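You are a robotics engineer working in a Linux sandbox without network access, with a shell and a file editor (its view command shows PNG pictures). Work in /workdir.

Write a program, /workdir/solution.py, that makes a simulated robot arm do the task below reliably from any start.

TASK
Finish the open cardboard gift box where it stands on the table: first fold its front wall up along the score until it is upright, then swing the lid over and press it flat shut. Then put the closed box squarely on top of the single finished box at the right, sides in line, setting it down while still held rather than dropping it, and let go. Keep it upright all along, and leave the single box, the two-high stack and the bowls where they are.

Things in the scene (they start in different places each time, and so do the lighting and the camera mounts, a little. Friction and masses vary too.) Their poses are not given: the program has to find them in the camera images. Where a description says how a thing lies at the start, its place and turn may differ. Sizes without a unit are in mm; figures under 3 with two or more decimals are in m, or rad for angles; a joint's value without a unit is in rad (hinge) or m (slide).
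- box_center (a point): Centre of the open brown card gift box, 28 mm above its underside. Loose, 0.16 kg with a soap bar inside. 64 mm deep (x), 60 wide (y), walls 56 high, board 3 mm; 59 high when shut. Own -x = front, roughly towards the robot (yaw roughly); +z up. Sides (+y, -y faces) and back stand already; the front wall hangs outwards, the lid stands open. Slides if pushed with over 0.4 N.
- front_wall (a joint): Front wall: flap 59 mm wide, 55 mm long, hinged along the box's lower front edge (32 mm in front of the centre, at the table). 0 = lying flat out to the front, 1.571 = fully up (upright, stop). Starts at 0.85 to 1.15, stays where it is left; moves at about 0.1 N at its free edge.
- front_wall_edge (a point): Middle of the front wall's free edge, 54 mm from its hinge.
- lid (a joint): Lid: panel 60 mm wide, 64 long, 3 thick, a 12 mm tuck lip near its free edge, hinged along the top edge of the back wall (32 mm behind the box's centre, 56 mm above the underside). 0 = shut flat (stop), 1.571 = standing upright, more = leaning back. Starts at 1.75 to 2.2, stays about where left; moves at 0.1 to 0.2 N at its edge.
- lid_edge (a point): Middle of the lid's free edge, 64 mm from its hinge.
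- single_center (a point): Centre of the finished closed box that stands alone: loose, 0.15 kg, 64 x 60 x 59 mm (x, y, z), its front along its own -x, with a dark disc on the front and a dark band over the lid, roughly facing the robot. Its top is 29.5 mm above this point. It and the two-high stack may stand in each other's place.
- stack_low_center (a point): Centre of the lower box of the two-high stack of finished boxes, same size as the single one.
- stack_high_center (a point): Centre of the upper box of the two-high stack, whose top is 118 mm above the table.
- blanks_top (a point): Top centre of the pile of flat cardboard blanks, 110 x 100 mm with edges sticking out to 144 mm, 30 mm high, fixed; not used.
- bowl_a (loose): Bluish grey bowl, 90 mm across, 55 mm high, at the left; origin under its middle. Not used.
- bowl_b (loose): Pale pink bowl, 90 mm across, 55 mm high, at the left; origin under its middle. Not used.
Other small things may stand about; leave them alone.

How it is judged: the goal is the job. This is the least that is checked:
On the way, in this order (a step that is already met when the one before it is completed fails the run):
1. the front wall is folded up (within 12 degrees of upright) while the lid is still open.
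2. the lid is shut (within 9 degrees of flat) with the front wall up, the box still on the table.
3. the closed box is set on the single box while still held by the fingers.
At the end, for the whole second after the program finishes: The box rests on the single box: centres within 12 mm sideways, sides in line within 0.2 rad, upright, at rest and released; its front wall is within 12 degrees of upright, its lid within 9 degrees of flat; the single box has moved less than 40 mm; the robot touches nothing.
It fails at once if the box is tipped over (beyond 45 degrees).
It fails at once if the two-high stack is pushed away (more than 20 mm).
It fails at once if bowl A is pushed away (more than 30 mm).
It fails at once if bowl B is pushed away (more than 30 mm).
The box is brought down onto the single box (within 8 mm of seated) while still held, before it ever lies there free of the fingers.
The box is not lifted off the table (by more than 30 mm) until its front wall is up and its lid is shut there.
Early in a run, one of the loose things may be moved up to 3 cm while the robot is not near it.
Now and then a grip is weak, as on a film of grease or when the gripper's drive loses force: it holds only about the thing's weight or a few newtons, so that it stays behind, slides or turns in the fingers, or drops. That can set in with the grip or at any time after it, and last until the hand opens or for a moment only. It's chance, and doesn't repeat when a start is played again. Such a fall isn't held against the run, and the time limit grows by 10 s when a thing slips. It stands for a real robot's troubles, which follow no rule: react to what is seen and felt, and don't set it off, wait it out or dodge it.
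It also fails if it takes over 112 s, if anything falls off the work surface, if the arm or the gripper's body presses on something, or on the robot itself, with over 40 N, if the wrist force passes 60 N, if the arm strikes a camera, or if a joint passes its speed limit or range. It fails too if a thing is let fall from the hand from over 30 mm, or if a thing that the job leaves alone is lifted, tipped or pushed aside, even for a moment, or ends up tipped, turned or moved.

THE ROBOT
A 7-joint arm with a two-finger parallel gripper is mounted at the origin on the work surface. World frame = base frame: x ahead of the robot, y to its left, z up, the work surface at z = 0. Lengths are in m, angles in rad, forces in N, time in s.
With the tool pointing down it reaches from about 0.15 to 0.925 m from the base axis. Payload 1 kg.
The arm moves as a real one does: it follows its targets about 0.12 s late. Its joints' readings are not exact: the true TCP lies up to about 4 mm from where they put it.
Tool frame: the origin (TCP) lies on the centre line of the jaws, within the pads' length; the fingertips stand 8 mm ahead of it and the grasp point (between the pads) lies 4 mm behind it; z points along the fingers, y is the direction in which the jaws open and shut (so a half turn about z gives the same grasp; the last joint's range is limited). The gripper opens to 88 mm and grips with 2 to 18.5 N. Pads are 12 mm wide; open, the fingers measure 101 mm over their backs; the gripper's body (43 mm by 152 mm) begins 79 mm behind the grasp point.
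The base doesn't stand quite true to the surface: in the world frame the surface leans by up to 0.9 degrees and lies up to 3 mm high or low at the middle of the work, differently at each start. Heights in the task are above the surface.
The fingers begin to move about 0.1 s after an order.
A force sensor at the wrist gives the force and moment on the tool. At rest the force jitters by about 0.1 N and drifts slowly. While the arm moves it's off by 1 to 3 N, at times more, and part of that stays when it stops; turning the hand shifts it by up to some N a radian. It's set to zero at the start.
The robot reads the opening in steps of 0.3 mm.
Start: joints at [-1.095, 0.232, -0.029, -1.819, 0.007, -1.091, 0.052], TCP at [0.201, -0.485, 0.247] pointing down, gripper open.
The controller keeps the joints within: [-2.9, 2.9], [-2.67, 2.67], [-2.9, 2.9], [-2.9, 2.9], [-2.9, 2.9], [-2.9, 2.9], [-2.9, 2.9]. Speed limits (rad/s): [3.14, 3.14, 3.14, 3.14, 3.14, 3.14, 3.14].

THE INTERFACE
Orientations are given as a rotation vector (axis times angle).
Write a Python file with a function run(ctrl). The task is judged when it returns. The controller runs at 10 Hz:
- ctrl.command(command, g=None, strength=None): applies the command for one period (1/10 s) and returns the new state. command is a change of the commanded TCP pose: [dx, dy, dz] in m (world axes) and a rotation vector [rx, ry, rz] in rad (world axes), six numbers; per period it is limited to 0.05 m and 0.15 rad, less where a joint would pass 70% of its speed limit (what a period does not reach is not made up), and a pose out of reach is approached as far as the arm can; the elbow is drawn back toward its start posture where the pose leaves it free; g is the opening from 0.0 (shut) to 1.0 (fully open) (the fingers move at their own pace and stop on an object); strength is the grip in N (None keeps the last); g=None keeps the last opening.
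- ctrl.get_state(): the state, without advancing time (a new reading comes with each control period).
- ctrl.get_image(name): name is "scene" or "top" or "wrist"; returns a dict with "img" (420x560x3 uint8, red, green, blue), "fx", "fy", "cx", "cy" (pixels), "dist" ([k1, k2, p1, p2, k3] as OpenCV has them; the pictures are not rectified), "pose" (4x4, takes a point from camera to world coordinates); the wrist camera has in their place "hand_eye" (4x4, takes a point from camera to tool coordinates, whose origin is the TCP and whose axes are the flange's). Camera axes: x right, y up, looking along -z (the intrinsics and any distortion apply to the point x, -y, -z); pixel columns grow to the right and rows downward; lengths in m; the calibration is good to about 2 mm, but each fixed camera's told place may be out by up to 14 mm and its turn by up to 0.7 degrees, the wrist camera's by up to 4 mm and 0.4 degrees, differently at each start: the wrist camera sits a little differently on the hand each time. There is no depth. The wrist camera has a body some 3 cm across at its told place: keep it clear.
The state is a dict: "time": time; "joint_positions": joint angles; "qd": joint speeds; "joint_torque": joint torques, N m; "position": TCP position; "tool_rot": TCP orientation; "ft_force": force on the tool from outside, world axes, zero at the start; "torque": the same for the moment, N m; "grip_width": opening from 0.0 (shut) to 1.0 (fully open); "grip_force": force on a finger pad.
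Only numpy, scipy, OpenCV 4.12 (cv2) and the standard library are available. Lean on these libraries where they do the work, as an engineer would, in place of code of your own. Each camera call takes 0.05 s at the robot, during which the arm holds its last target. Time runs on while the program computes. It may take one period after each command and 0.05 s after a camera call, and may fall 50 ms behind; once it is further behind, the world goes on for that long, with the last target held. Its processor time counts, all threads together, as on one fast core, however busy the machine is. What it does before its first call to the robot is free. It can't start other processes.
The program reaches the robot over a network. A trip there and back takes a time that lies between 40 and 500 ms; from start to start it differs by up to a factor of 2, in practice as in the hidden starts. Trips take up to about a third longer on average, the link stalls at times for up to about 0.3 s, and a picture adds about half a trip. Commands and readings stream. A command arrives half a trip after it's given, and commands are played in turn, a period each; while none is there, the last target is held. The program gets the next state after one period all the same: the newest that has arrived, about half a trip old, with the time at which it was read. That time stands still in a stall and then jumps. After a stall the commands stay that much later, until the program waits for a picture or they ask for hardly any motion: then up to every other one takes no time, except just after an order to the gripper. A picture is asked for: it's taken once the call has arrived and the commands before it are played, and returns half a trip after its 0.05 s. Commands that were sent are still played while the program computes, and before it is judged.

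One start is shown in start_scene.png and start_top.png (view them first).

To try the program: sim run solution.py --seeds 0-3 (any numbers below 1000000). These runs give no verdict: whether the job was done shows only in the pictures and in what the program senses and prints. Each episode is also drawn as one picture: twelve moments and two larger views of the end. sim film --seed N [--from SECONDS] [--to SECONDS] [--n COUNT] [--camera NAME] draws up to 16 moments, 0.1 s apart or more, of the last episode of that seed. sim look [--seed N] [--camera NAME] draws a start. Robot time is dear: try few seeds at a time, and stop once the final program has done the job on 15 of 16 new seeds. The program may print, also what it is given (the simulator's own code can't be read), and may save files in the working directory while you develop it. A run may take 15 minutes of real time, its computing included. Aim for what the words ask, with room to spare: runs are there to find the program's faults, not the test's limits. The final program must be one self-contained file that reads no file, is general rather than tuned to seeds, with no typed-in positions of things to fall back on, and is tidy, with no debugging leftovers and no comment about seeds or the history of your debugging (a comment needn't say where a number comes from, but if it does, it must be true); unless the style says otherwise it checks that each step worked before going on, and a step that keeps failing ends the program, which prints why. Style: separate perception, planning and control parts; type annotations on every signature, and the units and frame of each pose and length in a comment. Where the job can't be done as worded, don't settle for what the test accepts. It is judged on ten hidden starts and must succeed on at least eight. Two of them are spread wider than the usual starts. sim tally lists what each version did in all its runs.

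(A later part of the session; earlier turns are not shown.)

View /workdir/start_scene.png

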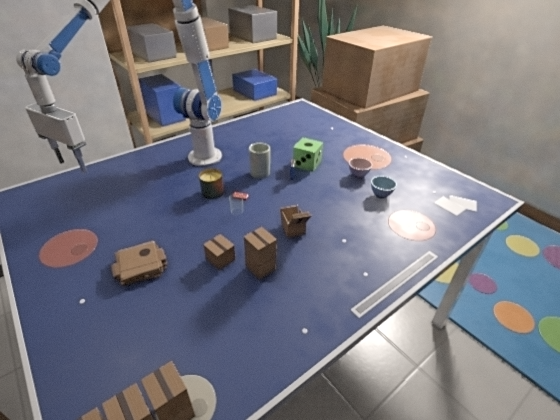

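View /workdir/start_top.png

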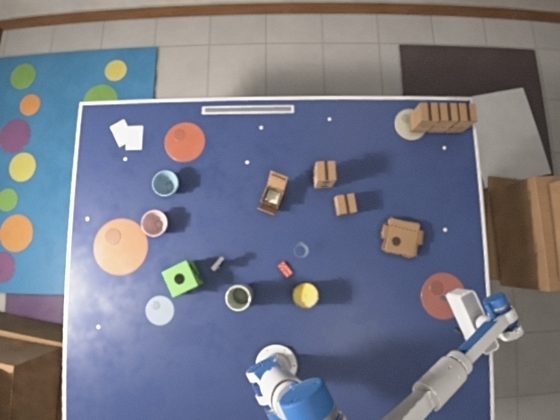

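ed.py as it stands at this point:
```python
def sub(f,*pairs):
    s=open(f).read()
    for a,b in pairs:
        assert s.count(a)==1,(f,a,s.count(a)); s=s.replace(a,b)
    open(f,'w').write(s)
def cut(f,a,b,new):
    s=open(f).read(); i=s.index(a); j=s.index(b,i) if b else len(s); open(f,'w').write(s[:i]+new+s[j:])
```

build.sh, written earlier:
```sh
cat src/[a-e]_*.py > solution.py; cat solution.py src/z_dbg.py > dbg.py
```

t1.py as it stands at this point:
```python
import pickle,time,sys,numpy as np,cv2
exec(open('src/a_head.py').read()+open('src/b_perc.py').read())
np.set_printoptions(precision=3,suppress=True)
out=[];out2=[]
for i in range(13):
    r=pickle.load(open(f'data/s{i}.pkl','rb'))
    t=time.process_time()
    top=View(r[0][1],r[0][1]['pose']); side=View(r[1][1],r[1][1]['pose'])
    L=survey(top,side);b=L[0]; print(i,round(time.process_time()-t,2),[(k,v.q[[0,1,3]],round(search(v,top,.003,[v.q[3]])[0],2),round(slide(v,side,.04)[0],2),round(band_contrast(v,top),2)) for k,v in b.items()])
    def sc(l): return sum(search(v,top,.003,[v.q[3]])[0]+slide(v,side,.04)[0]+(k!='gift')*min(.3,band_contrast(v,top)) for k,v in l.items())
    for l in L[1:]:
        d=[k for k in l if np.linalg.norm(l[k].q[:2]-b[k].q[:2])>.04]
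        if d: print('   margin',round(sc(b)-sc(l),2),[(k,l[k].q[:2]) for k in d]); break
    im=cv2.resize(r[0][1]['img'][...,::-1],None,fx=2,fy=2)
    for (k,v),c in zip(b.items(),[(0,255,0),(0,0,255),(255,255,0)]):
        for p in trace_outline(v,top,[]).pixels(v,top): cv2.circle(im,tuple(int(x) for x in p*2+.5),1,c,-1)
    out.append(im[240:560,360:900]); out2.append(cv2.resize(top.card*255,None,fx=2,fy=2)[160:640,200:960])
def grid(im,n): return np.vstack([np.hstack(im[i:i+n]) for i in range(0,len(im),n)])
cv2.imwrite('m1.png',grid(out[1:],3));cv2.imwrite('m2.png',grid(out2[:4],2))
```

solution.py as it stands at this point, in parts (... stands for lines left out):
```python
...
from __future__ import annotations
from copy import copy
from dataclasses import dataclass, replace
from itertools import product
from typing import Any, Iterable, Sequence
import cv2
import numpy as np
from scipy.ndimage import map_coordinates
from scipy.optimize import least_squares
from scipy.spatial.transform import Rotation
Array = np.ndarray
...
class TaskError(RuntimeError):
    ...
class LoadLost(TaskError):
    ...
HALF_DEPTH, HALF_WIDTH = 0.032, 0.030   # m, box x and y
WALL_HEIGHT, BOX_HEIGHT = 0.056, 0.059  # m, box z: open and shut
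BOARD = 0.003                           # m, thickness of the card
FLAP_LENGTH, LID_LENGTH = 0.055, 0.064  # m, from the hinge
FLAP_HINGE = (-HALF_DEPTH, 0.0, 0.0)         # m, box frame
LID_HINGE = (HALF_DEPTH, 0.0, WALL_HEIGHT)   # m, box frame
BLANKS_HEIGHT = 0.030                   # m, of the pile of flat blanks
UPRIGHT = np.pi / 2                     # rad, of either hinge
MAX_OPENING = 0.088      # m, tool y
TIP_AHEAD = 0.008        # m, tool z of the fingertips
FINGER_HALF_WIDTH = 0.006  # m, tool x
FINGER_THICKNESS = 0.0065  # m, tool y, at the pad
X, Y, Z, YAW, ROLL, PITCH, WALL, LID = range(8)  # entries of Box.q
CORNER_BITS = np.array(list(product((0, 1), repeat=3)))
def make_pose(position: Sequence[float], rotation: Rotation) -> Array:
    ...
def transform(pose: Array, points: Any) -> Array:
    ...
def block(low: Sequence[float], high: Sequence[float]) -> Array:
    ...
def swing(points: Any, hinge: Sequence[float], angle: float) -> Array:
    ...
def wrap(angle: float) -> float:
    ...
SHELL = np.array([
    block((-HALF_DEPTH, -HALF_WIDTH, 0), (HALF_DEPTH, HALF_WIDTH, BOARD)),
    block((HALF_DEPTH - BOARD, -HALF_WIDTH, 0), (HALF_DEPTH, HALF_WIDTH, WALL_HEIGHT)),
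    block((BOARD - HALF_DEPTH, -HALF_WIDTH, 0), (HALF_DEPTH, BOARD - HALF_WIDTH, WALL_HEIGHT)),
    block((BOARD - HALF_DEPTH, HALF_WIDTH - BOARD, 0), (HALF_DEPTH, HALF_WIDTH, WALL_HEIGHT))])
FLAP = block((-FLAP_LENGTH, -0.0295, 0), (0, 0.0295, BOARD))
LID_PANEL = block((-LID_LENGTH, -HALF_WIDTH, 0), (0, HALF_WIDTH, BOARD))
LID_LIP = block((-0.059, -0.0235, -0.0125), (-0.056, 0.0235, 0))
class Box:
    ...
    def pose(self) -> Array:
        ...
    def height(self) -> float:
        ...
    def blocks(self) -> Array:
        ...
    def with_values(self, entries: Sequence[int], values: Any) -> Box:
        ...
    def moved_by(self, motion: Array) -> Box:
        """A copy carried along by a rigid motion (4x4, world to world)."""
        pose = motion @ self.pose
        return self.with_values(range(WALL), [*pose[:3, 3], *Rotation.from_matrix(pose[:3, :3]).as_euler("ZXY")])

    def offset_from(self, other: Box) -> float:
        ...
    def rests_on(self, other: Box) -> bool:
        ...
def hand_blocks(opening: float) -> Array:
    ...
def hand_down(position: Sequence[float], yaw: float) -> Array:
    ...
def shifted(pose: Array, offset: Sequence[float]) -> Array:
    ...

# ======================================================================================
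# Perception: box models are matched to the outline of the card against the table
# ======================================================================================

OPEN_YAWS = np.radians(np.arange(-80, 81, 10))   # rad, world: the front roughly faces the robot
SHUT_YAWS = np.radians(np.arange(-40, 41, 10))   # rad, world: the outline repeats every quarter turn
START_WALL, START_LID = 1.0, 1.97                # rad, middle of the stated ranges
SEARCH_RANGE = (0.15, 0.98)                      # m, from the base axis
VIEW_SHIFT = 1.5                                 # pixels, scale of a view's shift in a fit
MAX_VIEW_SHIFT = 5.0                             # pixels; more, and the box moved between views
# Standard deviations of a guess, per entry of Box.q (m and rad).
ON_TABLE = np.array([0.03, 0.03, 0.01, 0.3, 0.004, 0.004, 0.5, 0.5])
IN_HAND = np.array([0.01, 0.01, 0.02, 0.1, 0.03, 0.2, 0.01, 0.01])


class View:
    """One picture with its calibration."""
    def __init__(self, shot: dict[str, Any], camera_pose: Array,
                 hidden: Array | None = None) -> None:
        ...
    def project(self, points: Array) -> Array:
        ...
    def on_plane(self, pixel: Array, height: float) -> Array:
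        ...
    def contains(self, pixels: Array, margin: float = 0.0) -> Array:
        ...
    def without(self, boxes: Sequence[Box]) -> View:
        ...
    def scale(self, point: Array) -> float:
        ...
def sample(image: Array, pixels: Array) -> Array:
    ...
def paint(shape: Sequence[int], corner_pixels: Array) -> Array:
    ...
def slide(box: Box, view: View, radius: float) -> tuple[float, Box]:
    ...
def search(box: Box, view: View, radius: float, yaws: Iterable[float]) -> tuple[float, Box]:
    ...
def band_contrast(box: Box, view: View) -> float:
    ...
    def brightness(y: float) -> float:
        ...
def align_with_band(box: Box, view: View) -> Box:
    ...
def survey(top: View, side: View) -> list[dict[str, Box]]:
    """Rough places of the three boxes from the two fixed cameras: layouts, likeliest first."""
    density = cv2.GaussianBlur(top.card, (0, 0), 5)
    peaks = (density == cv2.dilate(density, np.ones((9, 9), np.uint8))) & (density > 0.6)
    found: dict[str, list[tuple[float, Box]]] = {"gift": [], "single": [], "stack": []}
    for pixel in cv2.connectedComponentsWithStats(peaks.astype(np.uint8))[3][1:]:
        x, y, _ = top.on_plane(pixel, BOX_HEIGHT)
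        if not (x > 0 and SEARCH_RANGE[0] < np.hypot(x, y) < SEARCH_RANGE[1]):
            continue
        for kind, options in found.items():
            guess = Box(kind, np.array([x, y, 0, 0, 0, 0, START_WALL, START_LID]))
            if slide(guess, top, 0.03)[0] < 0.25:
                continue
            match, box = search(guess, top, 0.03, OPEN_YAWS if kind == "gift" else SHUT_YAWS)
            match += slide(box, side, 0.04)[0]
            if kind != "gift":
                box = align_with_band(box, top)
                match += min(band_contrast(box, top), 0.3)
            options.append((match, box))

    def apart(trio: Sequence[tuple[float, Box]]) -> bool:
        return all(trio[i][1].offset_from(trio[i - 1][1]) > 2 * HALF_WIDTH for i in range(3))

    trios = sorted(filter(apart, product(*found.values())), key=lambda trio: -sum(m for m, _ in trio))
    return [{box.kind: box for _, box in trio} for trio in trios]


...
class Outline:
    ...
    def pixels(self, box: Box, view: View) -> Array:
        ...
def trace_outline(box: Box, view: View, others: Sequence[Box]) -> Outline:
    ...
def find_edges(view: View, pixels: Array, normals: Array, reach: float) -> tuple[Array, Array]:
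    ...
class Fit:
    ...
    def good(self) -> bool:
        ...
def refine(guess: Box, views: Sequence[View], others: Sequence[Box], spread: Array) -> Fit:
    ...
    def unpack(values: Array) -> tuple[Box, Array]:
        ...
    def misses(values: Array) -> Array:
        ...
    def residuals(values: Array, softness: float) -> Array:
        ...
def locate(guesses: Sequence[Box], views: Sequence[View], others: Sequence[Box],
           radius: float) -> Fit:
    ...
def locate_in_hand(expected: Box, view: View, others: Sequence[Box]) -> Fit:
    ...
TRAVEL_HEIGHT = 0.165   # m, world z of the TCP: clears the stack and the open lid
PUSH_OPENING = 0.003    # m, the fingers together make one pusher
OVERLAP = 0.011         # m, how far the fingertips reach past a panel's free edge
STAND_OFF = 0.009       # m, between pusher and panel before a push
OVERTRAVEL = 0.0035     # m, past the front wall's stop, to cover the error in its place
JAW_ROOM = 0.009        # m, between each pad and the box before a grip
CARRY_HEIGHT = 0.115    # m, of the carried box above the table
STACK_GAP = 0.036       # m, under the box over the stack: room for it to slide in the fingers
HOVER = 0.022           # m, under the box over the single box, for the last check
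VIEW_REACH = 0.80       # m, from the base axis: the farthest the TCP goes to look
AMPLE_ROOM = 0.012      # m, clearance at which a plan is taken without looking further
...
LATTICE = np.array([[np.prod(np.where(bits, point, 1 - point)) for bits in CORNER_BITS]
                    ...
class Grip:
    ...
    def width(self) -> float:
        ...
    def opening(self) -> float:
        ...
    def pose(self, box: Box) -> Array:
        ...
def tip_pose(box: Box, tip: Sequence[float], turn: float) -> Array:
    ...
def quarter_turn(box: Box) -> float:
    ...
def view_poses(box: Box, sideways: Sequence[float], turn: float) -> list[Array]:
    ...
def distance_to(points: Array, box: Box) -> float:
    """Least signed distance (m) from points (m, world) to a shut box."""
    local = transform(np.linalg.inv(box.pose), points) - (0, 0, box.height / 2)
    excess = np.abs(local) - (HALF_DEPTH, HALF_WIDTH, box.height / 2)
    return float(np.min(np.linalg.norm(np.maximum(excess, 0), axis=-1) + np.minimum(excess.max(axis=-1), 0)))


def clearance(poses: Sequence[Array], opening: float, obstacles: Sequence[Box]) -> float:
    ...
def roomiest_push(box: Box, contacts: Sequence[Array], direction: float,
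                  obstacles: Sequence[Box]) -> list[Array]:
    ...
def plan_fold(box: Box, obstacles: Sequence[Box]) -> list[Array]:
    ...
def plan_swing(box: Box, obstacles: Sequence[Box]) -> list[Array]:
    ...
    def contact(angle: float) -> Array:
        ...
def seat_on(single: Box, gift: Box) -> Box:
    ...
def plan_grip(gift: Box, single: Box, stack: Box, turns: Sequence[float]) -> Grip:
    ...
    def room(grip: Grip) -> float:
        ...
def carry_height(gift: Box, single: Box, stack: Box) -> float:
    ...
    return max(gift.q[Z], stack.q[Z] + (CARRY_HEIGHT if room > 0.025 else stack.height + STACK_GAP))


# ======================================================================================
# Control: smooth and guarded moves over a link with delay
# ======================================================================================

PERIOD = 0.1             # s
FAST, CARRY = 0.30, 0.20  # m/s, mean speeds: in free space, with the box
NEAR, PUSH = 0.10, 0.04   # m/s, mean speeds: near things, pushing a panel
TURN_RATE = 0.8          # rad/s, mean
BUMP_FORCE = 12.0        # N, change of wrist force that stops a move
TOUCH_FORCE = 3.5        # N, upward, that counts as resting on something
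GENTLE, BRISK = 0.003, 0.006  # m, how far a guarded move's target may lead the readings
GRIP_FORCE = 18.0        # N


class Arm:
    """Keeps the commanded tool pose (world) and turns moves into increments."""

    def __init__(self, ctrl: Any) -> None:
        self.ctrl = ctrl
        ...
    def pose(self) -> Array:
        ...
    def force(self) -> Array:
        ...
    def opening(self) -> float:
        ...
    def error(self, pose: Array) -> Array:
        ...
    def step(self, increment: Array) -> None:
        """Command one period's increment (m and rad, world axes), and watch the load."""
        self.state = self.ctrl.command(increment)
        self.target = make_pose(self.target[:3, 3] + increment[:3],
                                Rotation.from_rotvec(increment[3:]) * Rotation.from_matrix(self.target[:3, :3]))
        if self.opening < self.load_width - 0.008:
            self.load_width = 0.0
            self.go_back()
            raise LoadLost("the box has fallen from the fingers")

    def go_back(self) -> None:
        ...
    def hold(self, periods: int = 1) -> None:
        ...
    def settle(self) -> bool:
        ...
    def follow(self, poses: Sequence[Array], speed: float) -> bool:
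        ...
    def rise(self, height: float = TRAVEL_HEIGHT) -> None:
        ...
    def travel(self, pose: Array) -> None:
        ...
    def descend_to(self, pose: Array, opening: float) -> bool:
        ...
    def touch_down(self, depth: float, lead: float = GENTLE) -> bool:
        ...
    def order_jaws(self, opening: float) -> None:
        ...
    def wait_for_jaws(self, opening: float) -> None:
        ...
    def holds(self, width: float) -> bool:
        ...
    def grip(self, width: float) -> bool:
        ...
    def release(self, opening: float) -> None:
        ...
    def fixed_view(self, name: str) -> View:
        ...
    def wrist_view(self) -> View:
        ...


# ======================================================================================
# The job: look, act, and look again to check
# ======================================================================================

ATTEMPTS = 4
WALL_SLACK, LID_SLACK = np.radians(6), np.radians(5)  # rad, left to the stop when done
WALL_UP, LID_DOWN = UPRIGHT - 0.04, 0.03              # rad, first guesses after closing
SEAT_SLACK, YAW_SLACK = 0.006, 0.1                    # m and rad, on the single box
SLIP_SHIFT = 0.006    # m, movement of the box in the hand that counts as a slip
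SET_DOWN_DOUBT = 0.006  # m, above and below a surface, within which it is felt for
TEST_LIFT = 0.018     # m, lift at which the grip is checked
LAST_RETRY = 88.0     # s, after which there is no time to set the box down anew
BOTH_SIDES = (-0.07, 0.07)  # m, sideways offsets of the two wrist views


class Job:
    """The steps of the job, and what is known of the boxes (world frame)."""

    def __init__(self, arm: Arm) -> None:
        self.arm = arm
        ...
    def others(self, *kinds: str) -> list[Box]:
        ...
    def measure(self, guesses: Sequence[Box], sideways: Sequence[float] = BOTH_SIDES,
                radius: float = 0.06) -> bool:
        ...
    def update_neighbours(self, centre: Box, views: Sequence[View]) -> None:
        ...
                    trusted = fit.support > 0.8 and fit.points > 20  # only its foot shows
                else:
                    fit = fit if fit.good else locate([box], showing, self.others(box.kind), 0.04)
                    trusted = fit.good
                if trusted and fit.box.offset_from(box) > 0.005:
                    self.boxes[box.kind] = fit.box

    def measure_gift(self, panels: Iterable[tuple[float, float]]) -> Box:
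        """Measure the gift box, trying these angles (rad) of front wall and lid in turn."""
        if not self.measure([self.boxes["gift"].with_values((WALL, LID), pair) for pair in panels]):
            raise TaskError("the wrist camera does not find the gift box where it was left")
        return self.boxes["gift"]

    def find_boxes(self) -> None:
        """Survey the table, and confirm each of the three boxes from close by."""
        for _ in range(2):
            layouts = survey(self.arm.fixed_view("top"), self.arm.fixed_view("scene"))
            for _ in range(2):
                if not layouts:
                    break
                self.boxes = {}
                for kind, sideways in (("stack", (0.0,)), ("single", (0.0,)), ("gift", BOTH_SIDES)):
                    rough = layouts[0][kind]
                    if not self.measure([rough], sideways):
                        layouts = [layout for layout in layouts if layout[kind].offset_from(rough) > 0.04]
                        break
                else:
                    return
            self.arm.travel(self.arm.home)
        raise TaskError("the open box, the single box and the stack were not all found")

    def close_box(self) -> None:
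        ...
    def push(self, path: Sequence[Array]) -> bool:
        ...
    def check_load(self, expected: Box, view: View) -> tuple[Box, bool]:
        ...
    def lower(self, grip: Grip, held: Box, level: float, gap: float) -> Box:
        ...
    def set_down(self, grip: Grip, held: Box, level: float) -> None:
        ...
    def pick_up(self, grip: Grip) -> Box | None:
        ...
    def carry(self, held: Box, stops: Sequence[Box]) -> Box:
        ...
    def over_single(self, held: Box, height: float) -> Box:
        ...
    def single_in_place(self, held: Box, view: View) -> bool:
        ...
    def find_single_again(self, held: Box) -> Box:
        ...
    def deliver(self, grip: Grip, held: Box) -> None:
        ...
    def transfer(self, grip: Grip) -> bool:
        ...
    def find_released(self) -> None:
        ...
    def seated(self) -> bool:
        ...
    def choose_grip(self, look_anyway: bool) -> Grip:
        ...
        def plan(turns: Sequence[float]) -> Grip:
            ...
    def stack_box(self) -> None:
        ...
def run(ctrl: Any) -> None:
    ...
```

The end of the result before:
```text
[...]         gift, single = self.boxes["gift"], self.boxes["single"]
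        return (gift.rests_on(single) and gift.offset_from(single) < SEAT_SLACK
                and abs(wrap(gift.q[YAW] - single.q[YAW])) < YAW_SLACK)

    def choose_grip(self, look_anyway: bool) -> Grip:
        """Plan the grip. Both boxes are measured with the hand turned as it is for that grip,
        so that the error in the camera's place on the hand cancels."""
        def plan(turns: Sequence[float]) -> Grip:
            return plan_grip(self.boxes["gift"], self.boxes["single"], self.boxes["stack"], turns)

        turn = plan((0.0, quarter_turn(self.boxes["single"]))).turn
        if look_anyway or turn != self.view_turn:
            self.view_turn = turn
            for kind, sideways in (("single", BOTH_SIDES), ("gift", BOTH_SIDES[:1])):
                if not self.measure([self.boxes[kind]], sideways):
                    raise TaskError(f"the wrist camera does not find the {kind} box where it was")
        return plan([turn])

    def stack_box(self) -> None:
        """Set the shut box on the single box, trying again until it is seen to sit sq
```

```bash
cd /workdir; python3 - <<'E'
from ed import *
f='src/e_task.py'
sub(f,("tuple[float, float]]) -> Box:","tuple[float, float]]) -> None:"),
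('''where it was left")
        return self.boxes["gift"]
''','''where it was left")
'''),
('''                    if not self.measure([rough], sideways):
''','''                    panels = START_PANELS if kind == "gift" else START_PANELS[:1]
                    if not self.measure([rough.with_values((WALL, LID), pair) for pair in panels], sideways):
'''))
cut(f,'WALL_SLACK, LID_SLACK =','\n\nclass Job','''WALL_SLACK, LID_SLACK = np.radians(6), np.radians(5)  # rad, left to the stop when done
WALL_UP, LID_DOWN = UPRIGHT - 0.04, 0.03              # rad, first guesses after closing
SEAT_SLACK, YAW_SLACK = 0.006, 0.1                    # m and rad, on the single box
SLIP_SHIFT = 0.006          # m, movement of the box in the hand that counts as a slip
SET_DOWN_DOUBT = 0.006      # m, above and below a surface, within which it is felt for
TEST_LIFT = 0.018           # m, lift at which the grip is checked
LAST_RETRY = 88.0           # s, after which there is no time to set the box down anew
BOTH_SIDES = (-0.07, 0.07)  # m, sideways offsets of the two wrist views
''')
f='src/b_perc.py'
sub(f,("START_WALL, START_LID = 1.0, 1.97                # rad, middle of the stated ranges\n",""),
("# Standard dev","# Front wall and lid at the start (rad): the middle of their ranges, then the extremes.\nSTART_PANELS = [(1.0, 1.97), *product((0.85, 1.15), (1.75, 2.2))]\n# Standard dev"),
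("START_WALL, START_LID]","*START_PANELS[0]]"))
f='src/d_ctrl.py'
cut(f,'PERIOD =','\n\nclass Arm','''PERIOD = 0.1                  # s
FAST, CARRY = 0.30, 0.20      # m/s, mean speeds: in free space, with the box
NEAR, PUSH = 0.10, 0.04       # m/s, mean speeds: near things, pushing a panel
TURN_RATE = 0.8               # rad/s, mean
BUMP_FORCE = 12.0             # N, rise in wrist force that stops a move
TOUCH_FORCE = 3.5             # N, upward, that counts as resting on something
GENTLE, BRISK = 0.003, 0.006  # m, how far a guarded move's target may lead the readings
GRIP_FORCE = 18.0             # N
''')
sub(f,('''        self.target = make_pose(self.target[:3, 3] + increment[:3],
                                Rotation.from_rotvec(increment[3:]) * Rotation.from_matrix(self.target[:3, :3]))
''','''        rotation = Rotation.from_rotvec(increment[3:]) * Rotation.from_matrix(self.target[:3, :3])
        self.target = make_pose(self.target[:3, 3] + increment[:3], rotation)
'''))
sub('src/c_plan.py',('''    return float(np.min(np.linalg.norm(np.maximum(excess, 0), axis=-1) + np.minimum(excess.max(axis=-1), 0)))''',
'''    outside, inside = np.linalg.norm(np.maximum(excess, 0), axis=-1), np.minimum(excess.max(axis=-1), 0)
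    return float(np.min(outside + inside))'''))
sub('src/a_head.py',('''        return self.with_values(range(WALL), [*pose[:3, 3], *Rotation.from_matrix(pose[:3, :3]).as_euler("ZXY")])''',
'''        angles = Rotation.from_matrix(pose[:3, :3]).as_euler("ZXY")
        return self.with_values(range(WALL), [*pose[:3, 3], *angles])'''))
E
sh build.sh; sed -n '1,/^# Planning/p' solution.py | sed -n '1,215p'
cat > t6.py <<'E'
import pickle,sys,glob,time
exec(open('solution.py').read())
np.set_printoptions(precision=4,suppress=True,linewidth=200)
rng=np.random.default_rng(0);bad=0;n=0
for fn in sorted(glob.glob('data/r_*')):
  R=pickle.load(open(fn,'rb'))
  now,kind,g,q,vi,oth,spread,sup=[f for f in R['fits'] if f[1]=='gift'][0]
  vs=[View(*R['shots'][i]) for i in vi]; oth=[Box(*o) for o in oth]
  ref=refine(Box(kind,q),vs,oth,ON_TABLE).box
  for k in range(3):
    d=np.r_[rng.uniform(-.045,.045,2),0,rng.uniform(-.25,.25),0,0,0,0]
    b=Box(kind,ref.q+d).with_values([Z,ROLL,PITCH],0); off=rng.uniform(-.12,.12,2)
    f=locate([b.with_values((WALL,LID),np.array(p)+off) for p in START_PANELS],vs,oth,.06); e=f.box.q-ref.q; n+=1
    if not f.good or np.abs(e[:3]).max()>.002 or np.abs(e[6:]).max()>.04: bad+=1; print(fn,e,f.support)
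print(bad,'bad of',n)
E
python3 t6.py; python3 t1.py | grep -c margin
```

```text
"""Fold up and shut a cardboard gift box, then set it on the single finished box.

Lengths are in m, angles in rad, forces in N and times in s throughout.
Frames:
  world  the robot's base frame.
  tool   origin at the TCP, z along the fingers, y along the jaws' travel.
  box    origin under the middle of a box, -x to its front, z up.
A pose is a 4x4 matrix that takes points from the frame of a thing to the world.
"""
from __future__ import annotations

from copy import copy
from dataclasses import dataclass, replace
from itertools import product
from typing import Any, Iterable, Sequence

import cv2
import numpy as np
from scipy.ndimage import map_coordinates
from scipy.optimize import least_squares
from scipy.spatial.transform import Rotation

Array = np.ndarray
cv2.setNumThreads(1)


class TaskError(RuntimeError):
    """A step kept failing; the message says why."""


class LoadLost(TaskError):
    """The fingers have closed on the place of what they gripped."""


# ======================================================================================
# Geometry of the boxes and of the hand
# ======================================================================================

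HALF_DEPTH, HALF_WIDTH = 0.032, 0.030   # m, box x and y
WALL_HEIGHT, BOX_HEIGHT = 0.056, 0.059  # m, box z: open and shut
BOARD = 0.003                           # m, thickness of the card
FLAP_LENGTH, LID_LENGTH = 0.055, 0.064  # m, from the hinge
FLAP_HINGE = (-HALF_DEPTH, 0.0, 0.0)         # m, box frame
LID_HINGE = (HALF_DEPTH, 0.0, WALL_HEIGHT)   # m, box frame
BLANKS_HEIGHT = 0.030                   # m, of the pile of flat blanks
UPRIGHT = np.pi / 2                     # rad, of either hinge

MAX_OPENING = 0.088      # m, tool y
TIP_AHEAD = 0.008        # m, tool z of the fingertips
FINGER_HALF_WIDTH = 0.006  # m, tool x
FINGER_THICKNESS = 0.0065  # m, tool y, at the pad

X, Y, Z, YAW, ROLL, PITCH, WALL, LID = range(8)  # entries of Box.q
CORNER_BITS = np.array(list(product((0, 1), repeat=3)))


def make_pose(position: Sequence[float], rotation: Rotation) -> Array:
    """4x4 pose from a position (m) and a rotation, both in the parent frame."""
    pose = np.eye(4)
    pose[:3, :3], pose[:3, 3] = rotation.as_matrix(), position
    return pose


def transform(pose: Array, points: Any) -> Array:
    """Points (..., 3; m) taken from the pose's own frame to its parent frame."""
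    return np.asarray(points) @ pose[:3, :3].T + pose[:3, 3]


def block(low: Sequence[float], high: Sequence[float]) -> Array:
    """The 8 corners (m) of an axis-aligned block, in the frame of its bounds."""
    return np.where(CORNER_BITS, high, low)


def swing(points: Any, hinge: Sequence[float], angle: float) -> Array:
    """Points (m, box frame) of a panel that lies along -x from its hinge, with the panel
    raised by angle (rad). The points are given relative to the hinge."""
    c, s = np.cos(angle), np.sin(angle)
    return np.asarray(points) @ np.array([[c, 0, -s], [0, 1, 0], [s, 0, c]]) + hinge


def wrap(angle: float) -> float:
    """The same angle within +-pi (rad)."""
    return float((angle + np.pi) % (2 * np.pi) - np.pi)


# Corners in m: the shell in the box frame, the panels relative to their hinges.
SHELL = np.array([
    block((-HALF_DEPTH, -HALF_WIDTH, 0), (HALF_DEPTH, HALF_WIDTH, BOARD)),
    block((HALF_DEPTH - BOARD, -HALF_WIDTH, 0), (HALF_DEPTH, HALF_WIDTH, WALL_HEIGHT)),
    block((BOARD - HALF_DEPTH, -HALF_WIDTH, 0), (HALF_DEPTH, BOARD - HALF_WIDTH, WALL_HEIGHT)),
    block((BOARD - HALF_DEPTH, HALF_WIDTH - BOARD, 0), (HALF_DEPTH, HALF_WIDTH, WALL_HEIGHT))])
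FLAP = block((-FLAP_LENGTH, -0.0295, 0), (0, 0.0295, BOARD))
LID_PANEL = block((-LID_LENGTH, -HALF_WIDTH, 0), (0, HALF_WIDTH, BOARD))
LID_LIP = block((-0.059, -0.0235, -0.0125), (-0.056, 0.0235, 0))


@dataclass(frozen=True)
class Box:
    """The gift box, the single box or the stack (kind "gift", "single" or "stack")."""
    kind: str
    q: Array  # x, y, z (m, world), yaw, roll, pitch (rad, world), front wall and lid (rad)

    @property
    def pose(self) -> Array:
        """Box frame to world."""
        return make_pose(self.q[:3], Rotation.from_euler("ZXY", self.q[YAW:WALL]))

    @property
    def height(self) -> float:
        """Height when shut (m)."""
        return 2 * BOX_HEIGHT if self.kind == "stack" else BOX_HEIGHT

    def blocks(self) -> Array:
        """Corners (n, 8, 3; m, world) of the blocks it is made of."""
        if self.kind == "gift":
            local = [*SHELL, swing(FLAP, FLAP_HINGE, self.q[WALL]),
                     *swing([LID_PANEL, LID_LIP], LID_HINGE, self.q[LID])]
        else:
            local = [block((-HALF_DEPTH, -HALF_WIDTH, 0), (HALF_DEPTH, HALF_WIDTH, self.height))]
        return transform(self.pose, local)

    def with_values(self, entries: Sequence[int], values: Any) -> Box:
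        """A copy with these entries of q set (m or rad, as in q)."""
        q = self.q.copy()
        q[list(entries)] = values
        return replace(self, q=q)

    def moved_by(self, motion: Array) -> Box:
        """A copy carried along by a rigid motion (4x4, world to world)."""
        pose = motion @ self.pose
        angles = Rotation.from_matrix(pose[:3, :3]).as_euler("ZXY")
        return self.with_values(range(WALL), [*pose[:3, 3], *angles])

    def offset_from(self, other: Box) -> float:
        """Sideways distance (m) between the two boxes' origins."""
        return float(np.linalg.norm(self.q[:2] - other.q[:2]))

    def rests_on(self, other: Box) -> bool:
        """Whether it stands on or hangs over the other box."""
        return self.offset_from(other) < 2 * HALF_WIDTH and self.q[Z] > other.q[Z] + other.height / 2


def hand_blocks(opening: float) -> Array:
    """Corners (n, 8, 3; m, tool frame) of blocks round the fingers, at this opening (m), and
    round the gripper's body with the finger slides."""
    inner = opening / 2
    finger = np.array([
        block((-FINGER_HALF_WIDTH, inner, -0.038),
              (FINGER_HALF_WIDTH, inner + FINGER_THICKNESS, TIP_AHEAD)),
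        block((-0.009, inner, -0.072), (0.009, inner + 0.014, -0.036))])
    slides = block((-0.013, -0.078, -0.083), (0.013, 0.078, -0.072))
    body = block((-0.0215, -0.076, -0.095), (0.0215, 0.076, -0.083))
    return np.array([*finger, *(finger * (1, -1, 1)), slides, body])


def hand_down(position: Sequence[float], yaw: float) -> Array:
    """Tool pose (world) at a TCP position (m), pointing down, tool x along yaw (rad)."""
    return make_pose(position, Rotation.from_euler("ZX", [yaw, np.pi]))


def shifted(pose: Array, offset: Sequence[float]) -> Array:
    """The pose moved by an offset (m, world)."""
    moved = pose.copy()
    moved[:3, 3] += offset
    return moved


# ======================================================================================
# Perception: box models are matched to the outline of the card against the table
# ======================================================================================

OPEN_YAWS = np.radians(np.arange(-80, 81, 10))   # rad, world: the front roughly faces the robot
SHUT_YAWS = np.radians(np.arange(-40, 41, 10))   # rad, world: the outline repeats every quarter turn
SEARCH_RANGE = (0.15, 0.98)                      # m, from the base axis
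VIEW_SHIFT = 1.5                                 # pixels, scale of a view's shift in a fit
MAX_VIEW_SHIFT = 5.0                             # pixels; more, and the box moved between views
# Front wall and lid at the start (rad): the middle of their ranges, then the extremes.
START_PANELS = [(1.0, 1.97), *product((0.85, 1.15), (1.75, 2.2))]
# Standard deviations of a guess, per entry of Box.q (m and rad).
ON_TABLE = np.array([0.03, 0.03, 0.01, 0.3, 0.004, 0.004, 0.5, 0.5])
IN_HAND = np.array([0.01, 0.01, 0.02, 0.1, 0.03, 0.2, 0.01, 0.01])


class View:
    """One picture with its calibration."""

    def __init__(self, shot: dict[str, Any], camera_pose: Array,
                 hidden: Array | None = None) -> None:
        """camera_pose: camera to world. hidden: blocks (m, world) that stand in the way."""
        self.pose = camera_pose @ np.diag([1.0, -1.0, -1.0, 1.0])  # OpenCV camera to world
        self.inverse = np.linalg.inv(self.pose)
        self.matrix = np.array([[shot["fx"], 0, shot["cx"]], [0, shot["fy"], shot["cy"]], [0, 0, 1]])
        self.dist = np.asarray(shot["dist"], float)
        self.hidden = np.empty((0, 8, 3)) if hidden is None else hidden
        red, green, blue = cv2.split(cv2.GaussianBlur(shot["img"].astype(np.float32), (0, 0), 0.7))
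        self.red = red
        self.warmth = red - blue  # high on card, low on the table and in its glare
        warm = np.clip((self.warmth / (red + blue + 20) + 0.03) / 0.12, 0, 1)
        hue = (green - blue) / np.maximum(self.warmth, 1)  # 0 for red, 1 for yellow
        off_hue = np.clip((np.abs(hue - 0.45) - 0.2) / 0.1, 0, 1) * np.clip(self.warmth / 30 - 1, 0, 1)
        self.card = warm * (1 - off_hue)  # 1 where the colour is that of card, else 0

    def project(self, points: Array) -> Array:
        """Pixels (..., 2) of points (..., 3; m, world)."""
        local = transform(self.inverse, points).reshape(-1, 3)
        local[:, 2] = np.maximum(local[:, 2], 0.01)
        pixels, _ = cv2.projectPoints(local, np.zeros(3), np.zeros(3), self.matrix, self.dist)
        return pixels.reshape(*points.shape[:-1], 2)

    def on_plane(self, pixel: Array, height: float) -> Array:
        """The point (m, world) seen at a pixel on the level plane z = height (m, world)."""
        ideal = cv2.undistortPoints(np.reshape(pixel, (1, 1, 2)).astype(float), self.matrix, self.dist)
        ray = self.pose[:3, :3] @ np.append(ideal.ravel(), 1.0)
        return self.pose[:3, 3] + ray * (height - self.pose[2, 3]) / ray[2]

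0 bad of 57
13
[ WARN:0@32.836] global loadsave.cpp:1063 imwrite_ Unsupported depth image for selected encoder is fallbacked to CV_8U.
```

```bash
cd /workdir; python3 - <<'E'
from ed import *
cut('src/a_head.py','FLAP_HINGE =','\nX, Y, Z','''BLANKS_HEIGHT = 0.030                   # m, of the pile of flat blanks
UPRIGHT = np.pi / 2                     # rad, of either hinge
FLAP_HINGE = (-HALF_DEPTH, 0.0, 0.0)        # m, box frame
LID_HINGE = (HALF_DEPTH, 0.0, WALL_HEIGHT)  # m, box frame

MAX_OPENING = 0.088        # m, tool y
TIP_AHEAD = 0.008          # m, tool z of the fingertips
FINGER_HALF_WIDTH = 0.006  # m, tool x
FINGER_THICKNESS = 0.0065  # m, tool y, at the pad
''')
E
sh build.sh; md5sum solution.py; sim run solution.py --seeds 2000-2007
```

```text
05dcb317669260979c7c5a496306c30d  solution.py
seed 2000: ran (51.68 s, 1.89 s of it while the program computed)
  peaks (forces smoothed over 0.04 s; joint_speed as a share of its limit): {'wrist_N': 12.17, 'joint_speed': 0.31}
  printed:
    done: the shut box stands on the single box, 1.3 mm off centre and 0.004 rad out of line
seed 2001: ran (56.52 s, 2.08 s of it while the program computed)
  peaks (forces smoothed over 0.04 s; joint_speed as a share of its limit): {'wrist_N': 16.86, 'joint_speed': 0.2}
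  printed:
    done: the shut box stands on the single box, 0.6 mm off centre and 0.004 rad out of line
seed 2002: ran (54.03 s, 1.65 s of it while the program computed)
  peaks (forces smoothed over 0.04 s; joint_speed as a share of its limit): {'wrist_N': 12.39, 'joint_speed': 0.43}
  printed:
    done: the shut box stands on the single box, 0.5 mm off centre and 0.003 rad out of line
seed 2003: ran (53.2 s, 1.55 s of it while the program computed)
  peaks (forces smoothed over 0.04 s; joint_speed as a share of its limit): {'wrist_N': 15.43, 'joint_speed': 0.2}
  printed:
    done: the shut box stands on the single box, 0.6 mm off centre and 0.002 rad out of line
seed 2004: ran (56.66 s, 1.38 s of it while the program computed)
  peaks (forces smoothed over 0.04 s; joint_speed as a share of its limit): {'wrist_N': 17.3, 'joint_speed': 0.36}
  printed:
    done: the shut box stands on the single box, 0.4 mm off centre and 0.001 rad out of line
seed 2005: ran (57.43 s, 1.85 s of it while the program computed)
  peaks (forces smoothed over 0.04 s; joint_speed as a share of its limit): {'wrist_N': 15.24, 'joint_speed': 0.2}
  printed:
    done: the shut box stands on the single box, 0.7 mm off centre and 0.003 rad out of line
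seed 2006: ran (54.89 s, 1.82 s of it while the program computed)
  peaks (forces smoothed over 0.04 s; joint_speed as a share of its limit): {'wrist_N': 13.68, 'joint_speed': 0.24}
  printed:
    done: the shut box stands on the single box, 0.7 mm off centre and 0.000 rad out of line
seed 2007: ran (55.19 s, 1.53 s of it while the program computed)
  peaks (forces smoothed over 0.04 s; joint_speed as a share of its limit): {'wrist_N': 13.81, 'joint_speed': 0.36}
  printed:
    done: the shut box stands on the single box, 0.9 mm off centre and 0.004 rad out of line
seed 2000 drawn, picture: /workdir/pics/film_51_2000.png
seed 2001 drawn, picture: /workdir/pics/film_51_2001.png
seed 2002 drawn, picture: /workdir/pics/film_51_2002.png
seed 2003 drawn, picture: /workdir/pics/film_51_2003.png
seed 2004 drawn, picture: /workdir/pics/film_51_2004.png
seed 2005 drawn, picture: /workdir/pics/film_51_2005.png
seed 2006 drawn, picture: /workdir/pics/film_51_2006.png
seed 2007 drawn, picture: /workdir/pics/film_51_2007.png
8 run
```

```bash
cd /workdir; sim run solution.py --seeds 2008-2015 | grep -v drawn; python3 - <<'E'
import cv2,glob,numpy as np
fs=sorted(glob.glob('pics/film_*_20[01]?.png'),key=lambda f:f[-8:])
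ims=[]
for f in fs:
    im=cv2.imread(f); w=cv2.resize(im[675:,:600],None,fx=.5,fy=.5); s=im[450:675,900:1200]; t0=im[:225,:300]
    x=np.hstack([t0,s,w]); cv2.putText(x,f[-8:-4],(5,215),0,.7,(0,255,255),2); ims.append(x)
cv2.imwrite('m1.png',np.vstack([np.hstack(ims[i:i+2]) for i in range(0,len(ims),2)]))
E
```

View /workdir/m1.png

```text
seed 2008: ran (55.76 s, 1.28 s of it while the program computed)
  peaks (forces smoothed over 0.04 s; joint_speed as a share of its limit): {'wrist_N': 11.74, 'joint_speed': 0.53}
  printed:
    done: the shut box stands on the single box, 0.7 mm off centre and 0.005 rad out of line
seed 2009: ran (50.51 s, 1.38 s of it while the program computed)
  peaks (forces smoothed over 0.04 s; joint_speed as a share of its limit): {'wrist_N': 14.08, 'joint_speed': 0.46}
  printed:
    done: the shut box stands on the single box, 1.0 mm off centre and 0.006 rad out of line
seed 2010: ran (48.01 s, 1.43 s of it while the program computed)
  peaks (forces smoothed over 0.04 s; joint_speed as a share of its limit): {'wrist_N': 15.05, 'joint_speed': 0.4}
  printed:
    done: the shut box stands on the single box, 0.4 mm off centre and 0.002 rad out of line
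seed 2011: ran (46.13 s, 1.52 s of it while the program computed)
  peaks (forces smoothed over 0.04 s; joint_speed as a share of its limit): {'wrist_N': 13.52, 'joint_speed': 0.37}
  printed:
    done: the shut box stands on the single box, 0.4 mm off centre and 0.004 rad out of line
seed 2012: ran (49.83 s, 1.35 s of it while the program computed)
  peaks (forces smoothed over 0.04 s; joint_speed as a share of its limit): {'wrist_N': 12.63, 'joint_speed': 0.3}
  printed:
    done: the shut box stands on the single box, 1.5 mm off centre and 0.005 rad out of line
seed 2013: ran (55.69 s, 1.4 s of it while the program computed)
  peaks (forces smoothed over 0.04 s; joint_speed as a share of its limit): {'wrist_N': 14.79, 'joint_speed': 0.23}
  printed:
    done: the shut box stands on the single box, 1.6 mm off centre and 0.004 rad out of line
seed 2014: ran (58.53 s, 1.39 s of it while the program computed)
  peaks (forces smoothed over 0.04 s; joint_speed as a share of its limit): {'wrist_N': 11.78, 'joint_speed': 0.41}
  printed:
    done: the shut box stands on the single box, 1.3 mm off centre and 0.000 rad out of line
seed 2015: ran (51.71 s, 2.45 s of it while the program computed)
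  peaks (forces smoothed over 0.04 s; joint_speed as a share of its limit): {'wrist_N': 11.88, 'joint_speed': 0.31}
  printed:
    done: the shut box stands on the single box, 0.8 mm off centre and 0.001 rad out of line
8 run
```

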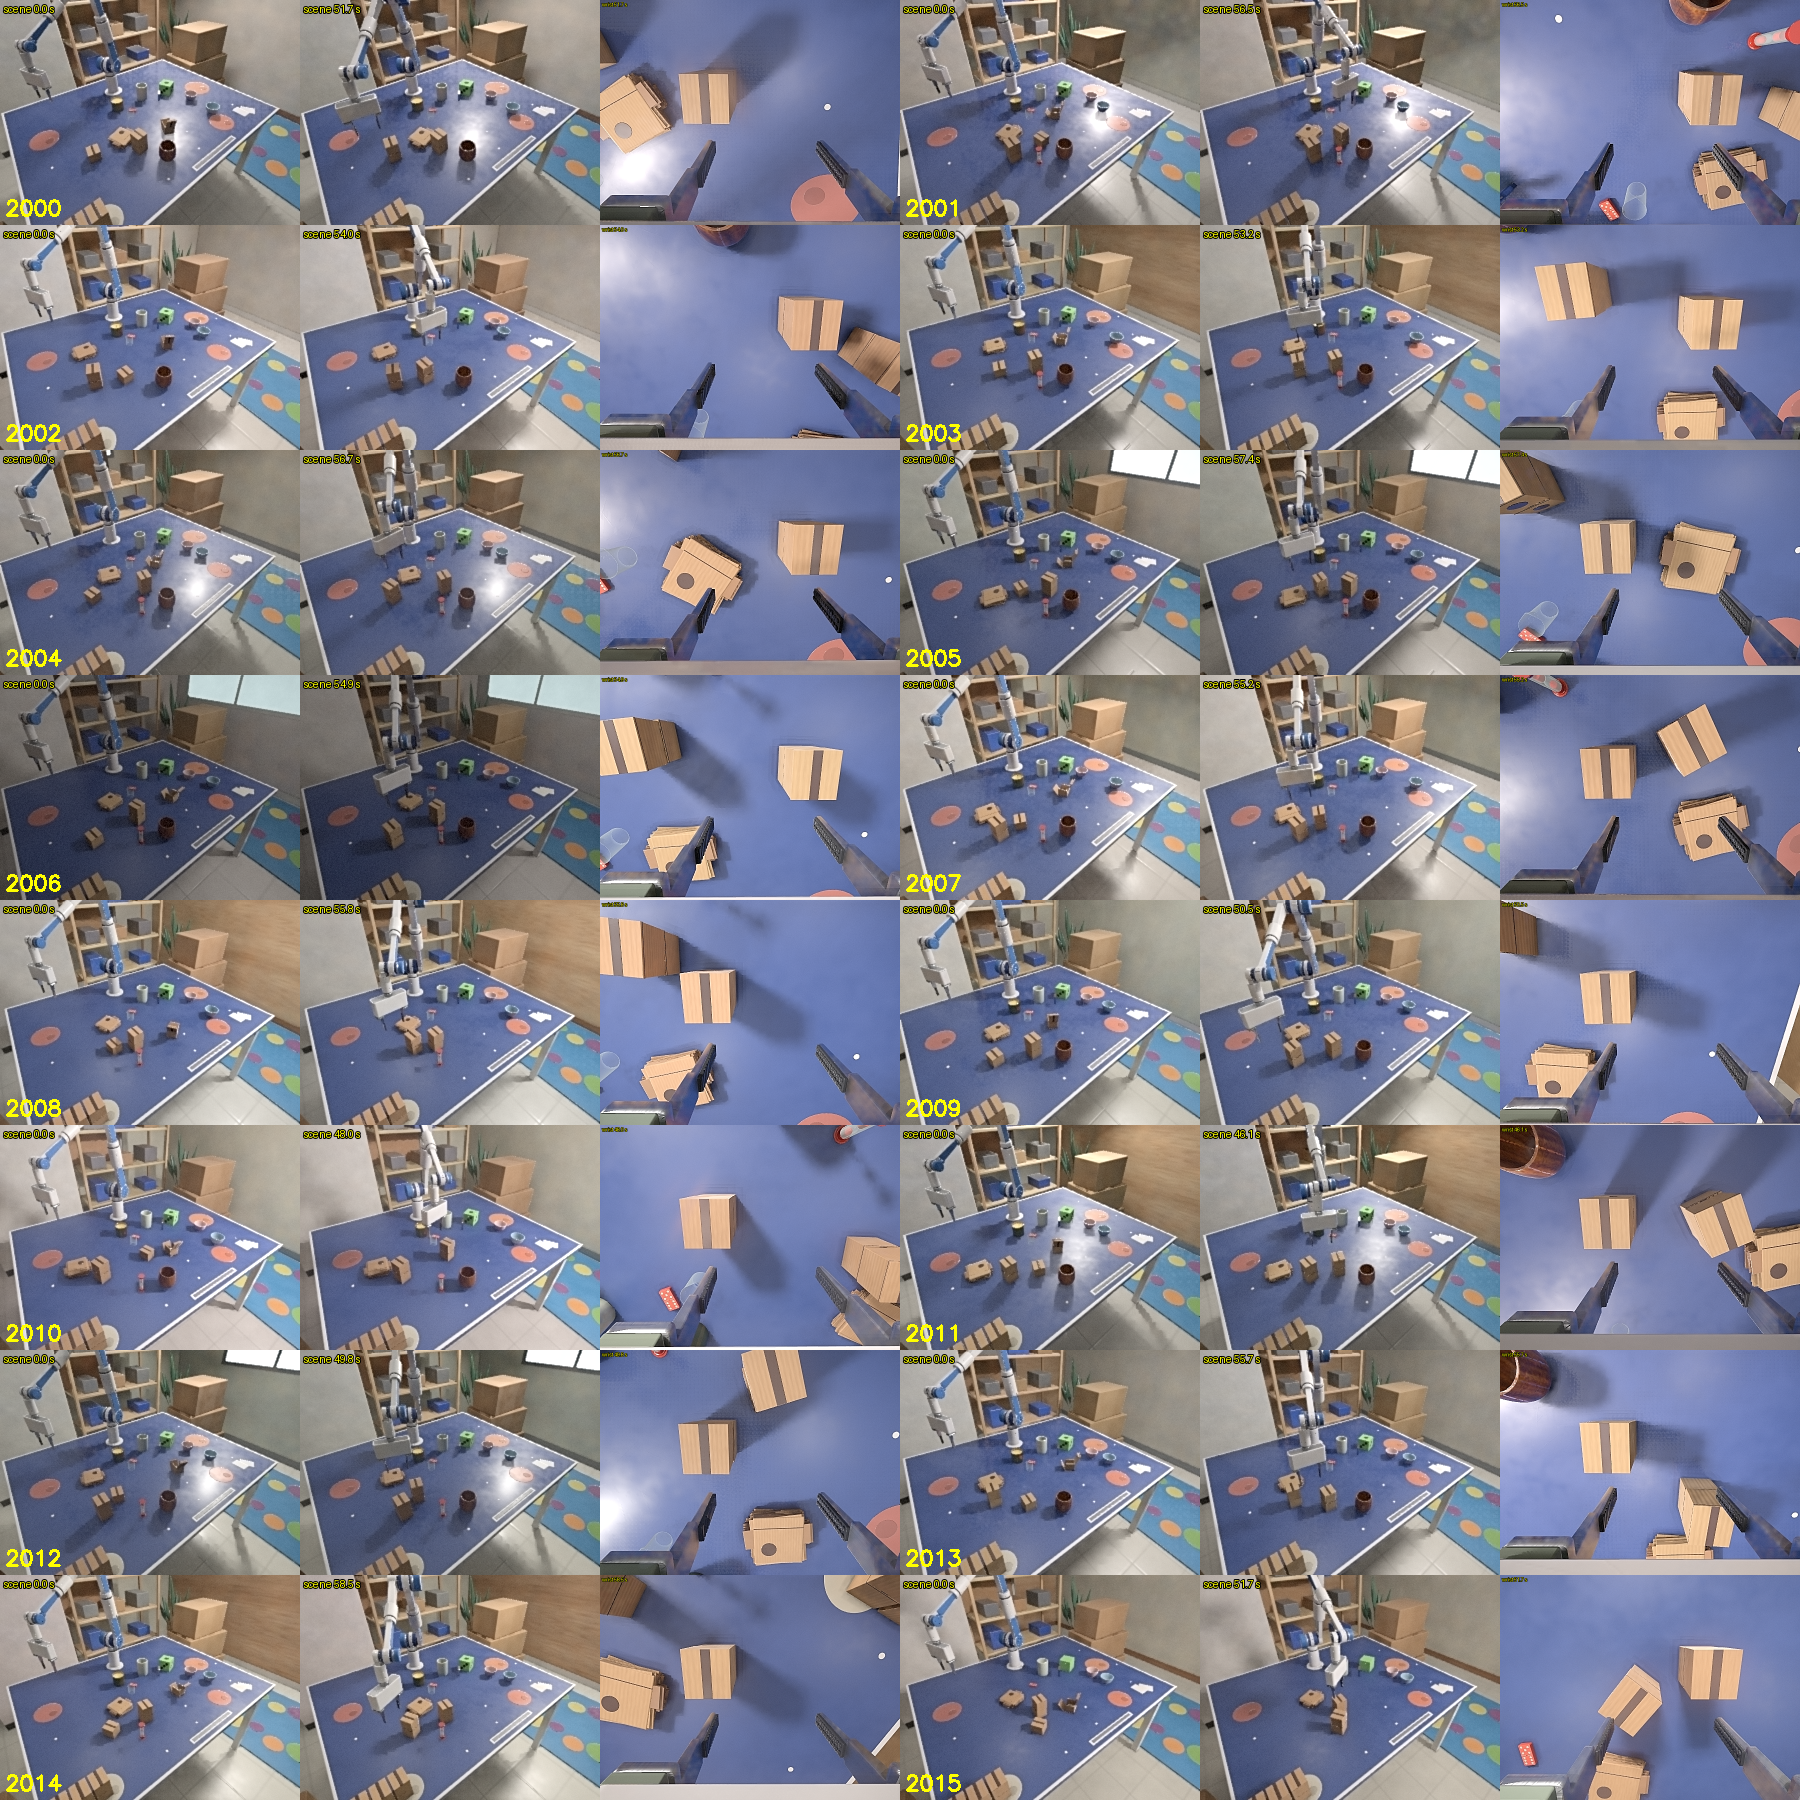

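```bash
cd /workdir; sim tally; md5sum solution.py; grep -n -i "seed\|debug\|pickle\|open(" solution.py; cp $(ls pics/film_*_2015.png) m2.png
```

View /workdir/m2.png

```text
version 1, probe.py: 1 runs, on seeds 0; peak wrist force 1 N, highest fall 0 mm, largest shift of a thing to be left alone 0 mm
version 2, probe.py: 12 runs, on seeds 1-12; peak wrist force 0 N, highest fall 0 mm, largest shift of a thing to be left alone 0 mm
version 3, dbg.py: 1 runs, on seeds 0; peak wrist force 12 N, highest fall 0 mm, largest shift of a thing to be left alone 0 mm
version 4, dbg.py: 4 runs, on seeds 1-4; peak wrist force 17 N, highest fall 0 mm, largest shift of a thing to be left alone 0 mm
version 5, dbg.py: 8 runs, on seeds 5-12; peak wrist force 16 N, highest fall 0 mm, largest shift of a thing to be left alone 0 mm
version 6, inj.py: 4 runs, on seeds 5-6,8-9; peak wrist force 16 N, highest fall 82 mm, largest shift of a thing to be left alone 0 mm
version 7, dbg.py: 6 runs, on seeds 106,112,116-117,126,128; peak wrist force 16 N, highest fall 0 mm, largest shift of a thing to be left alone 0 mm
version 8, inj.py: 4 runs, on seeds 5-7,11; peak wrist force 40 N, highest fall 63 mm, largest shift of a thing to be left alone 1 mm
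version 9, inj.py: 3 runs, on seeds 5,7,11; peak wrist force 16 N, highest fall 73 mm, largest shift of a thing to be left alone 1 mm
version 10, solution.py as it stands: 16 runs, on seeds 2000-2015; peak wrist force 17 N, highest fall 0 mm, largest shift of a thing to be left alone 1 mm
05dcb317669260979c7c5a496306c30d  solution.py
```

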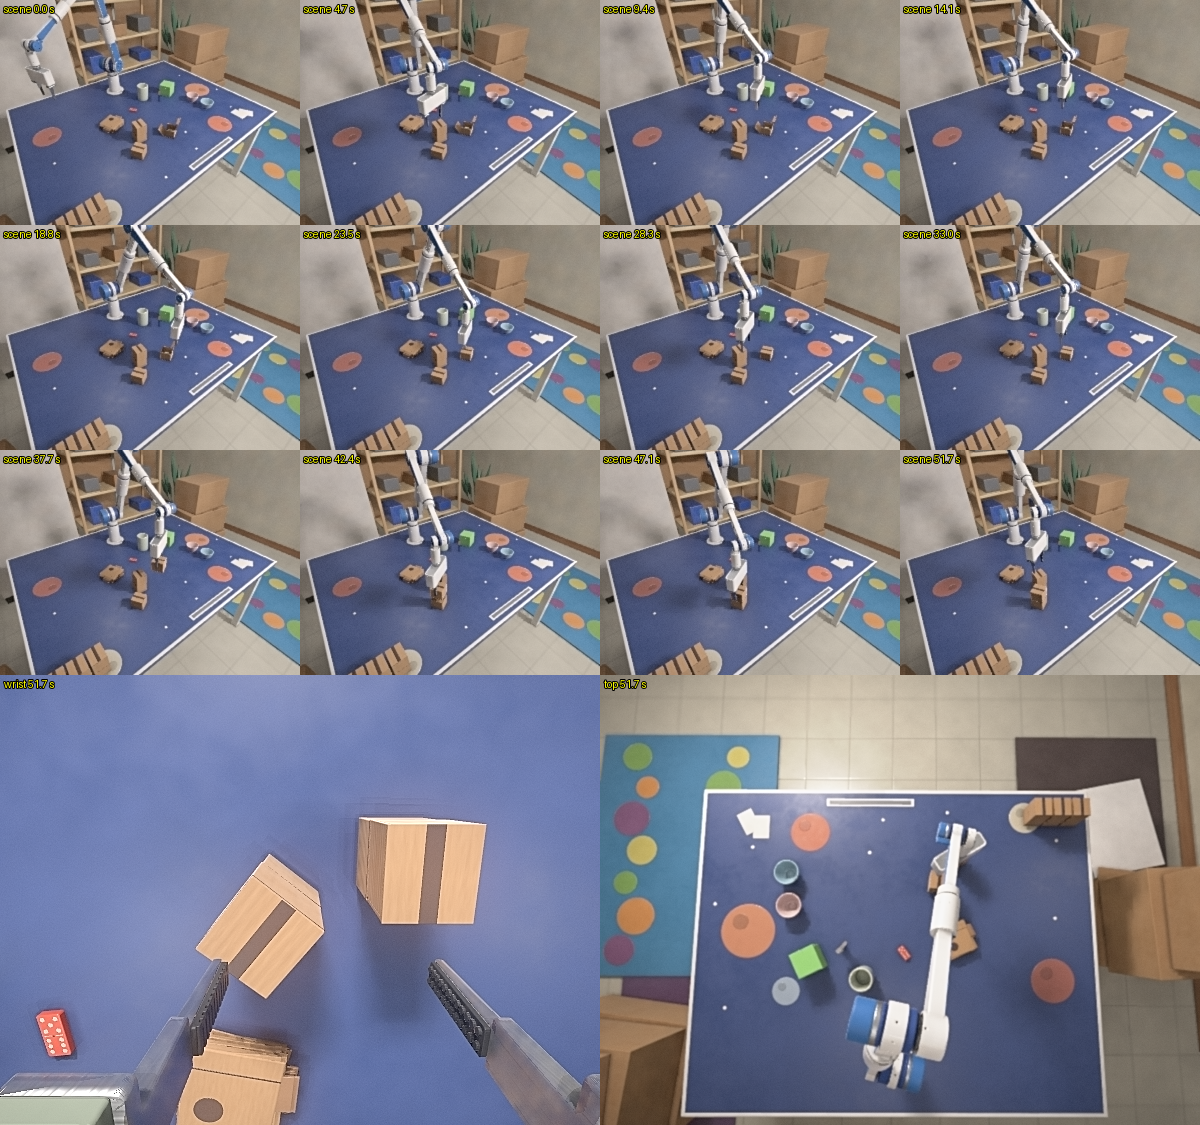

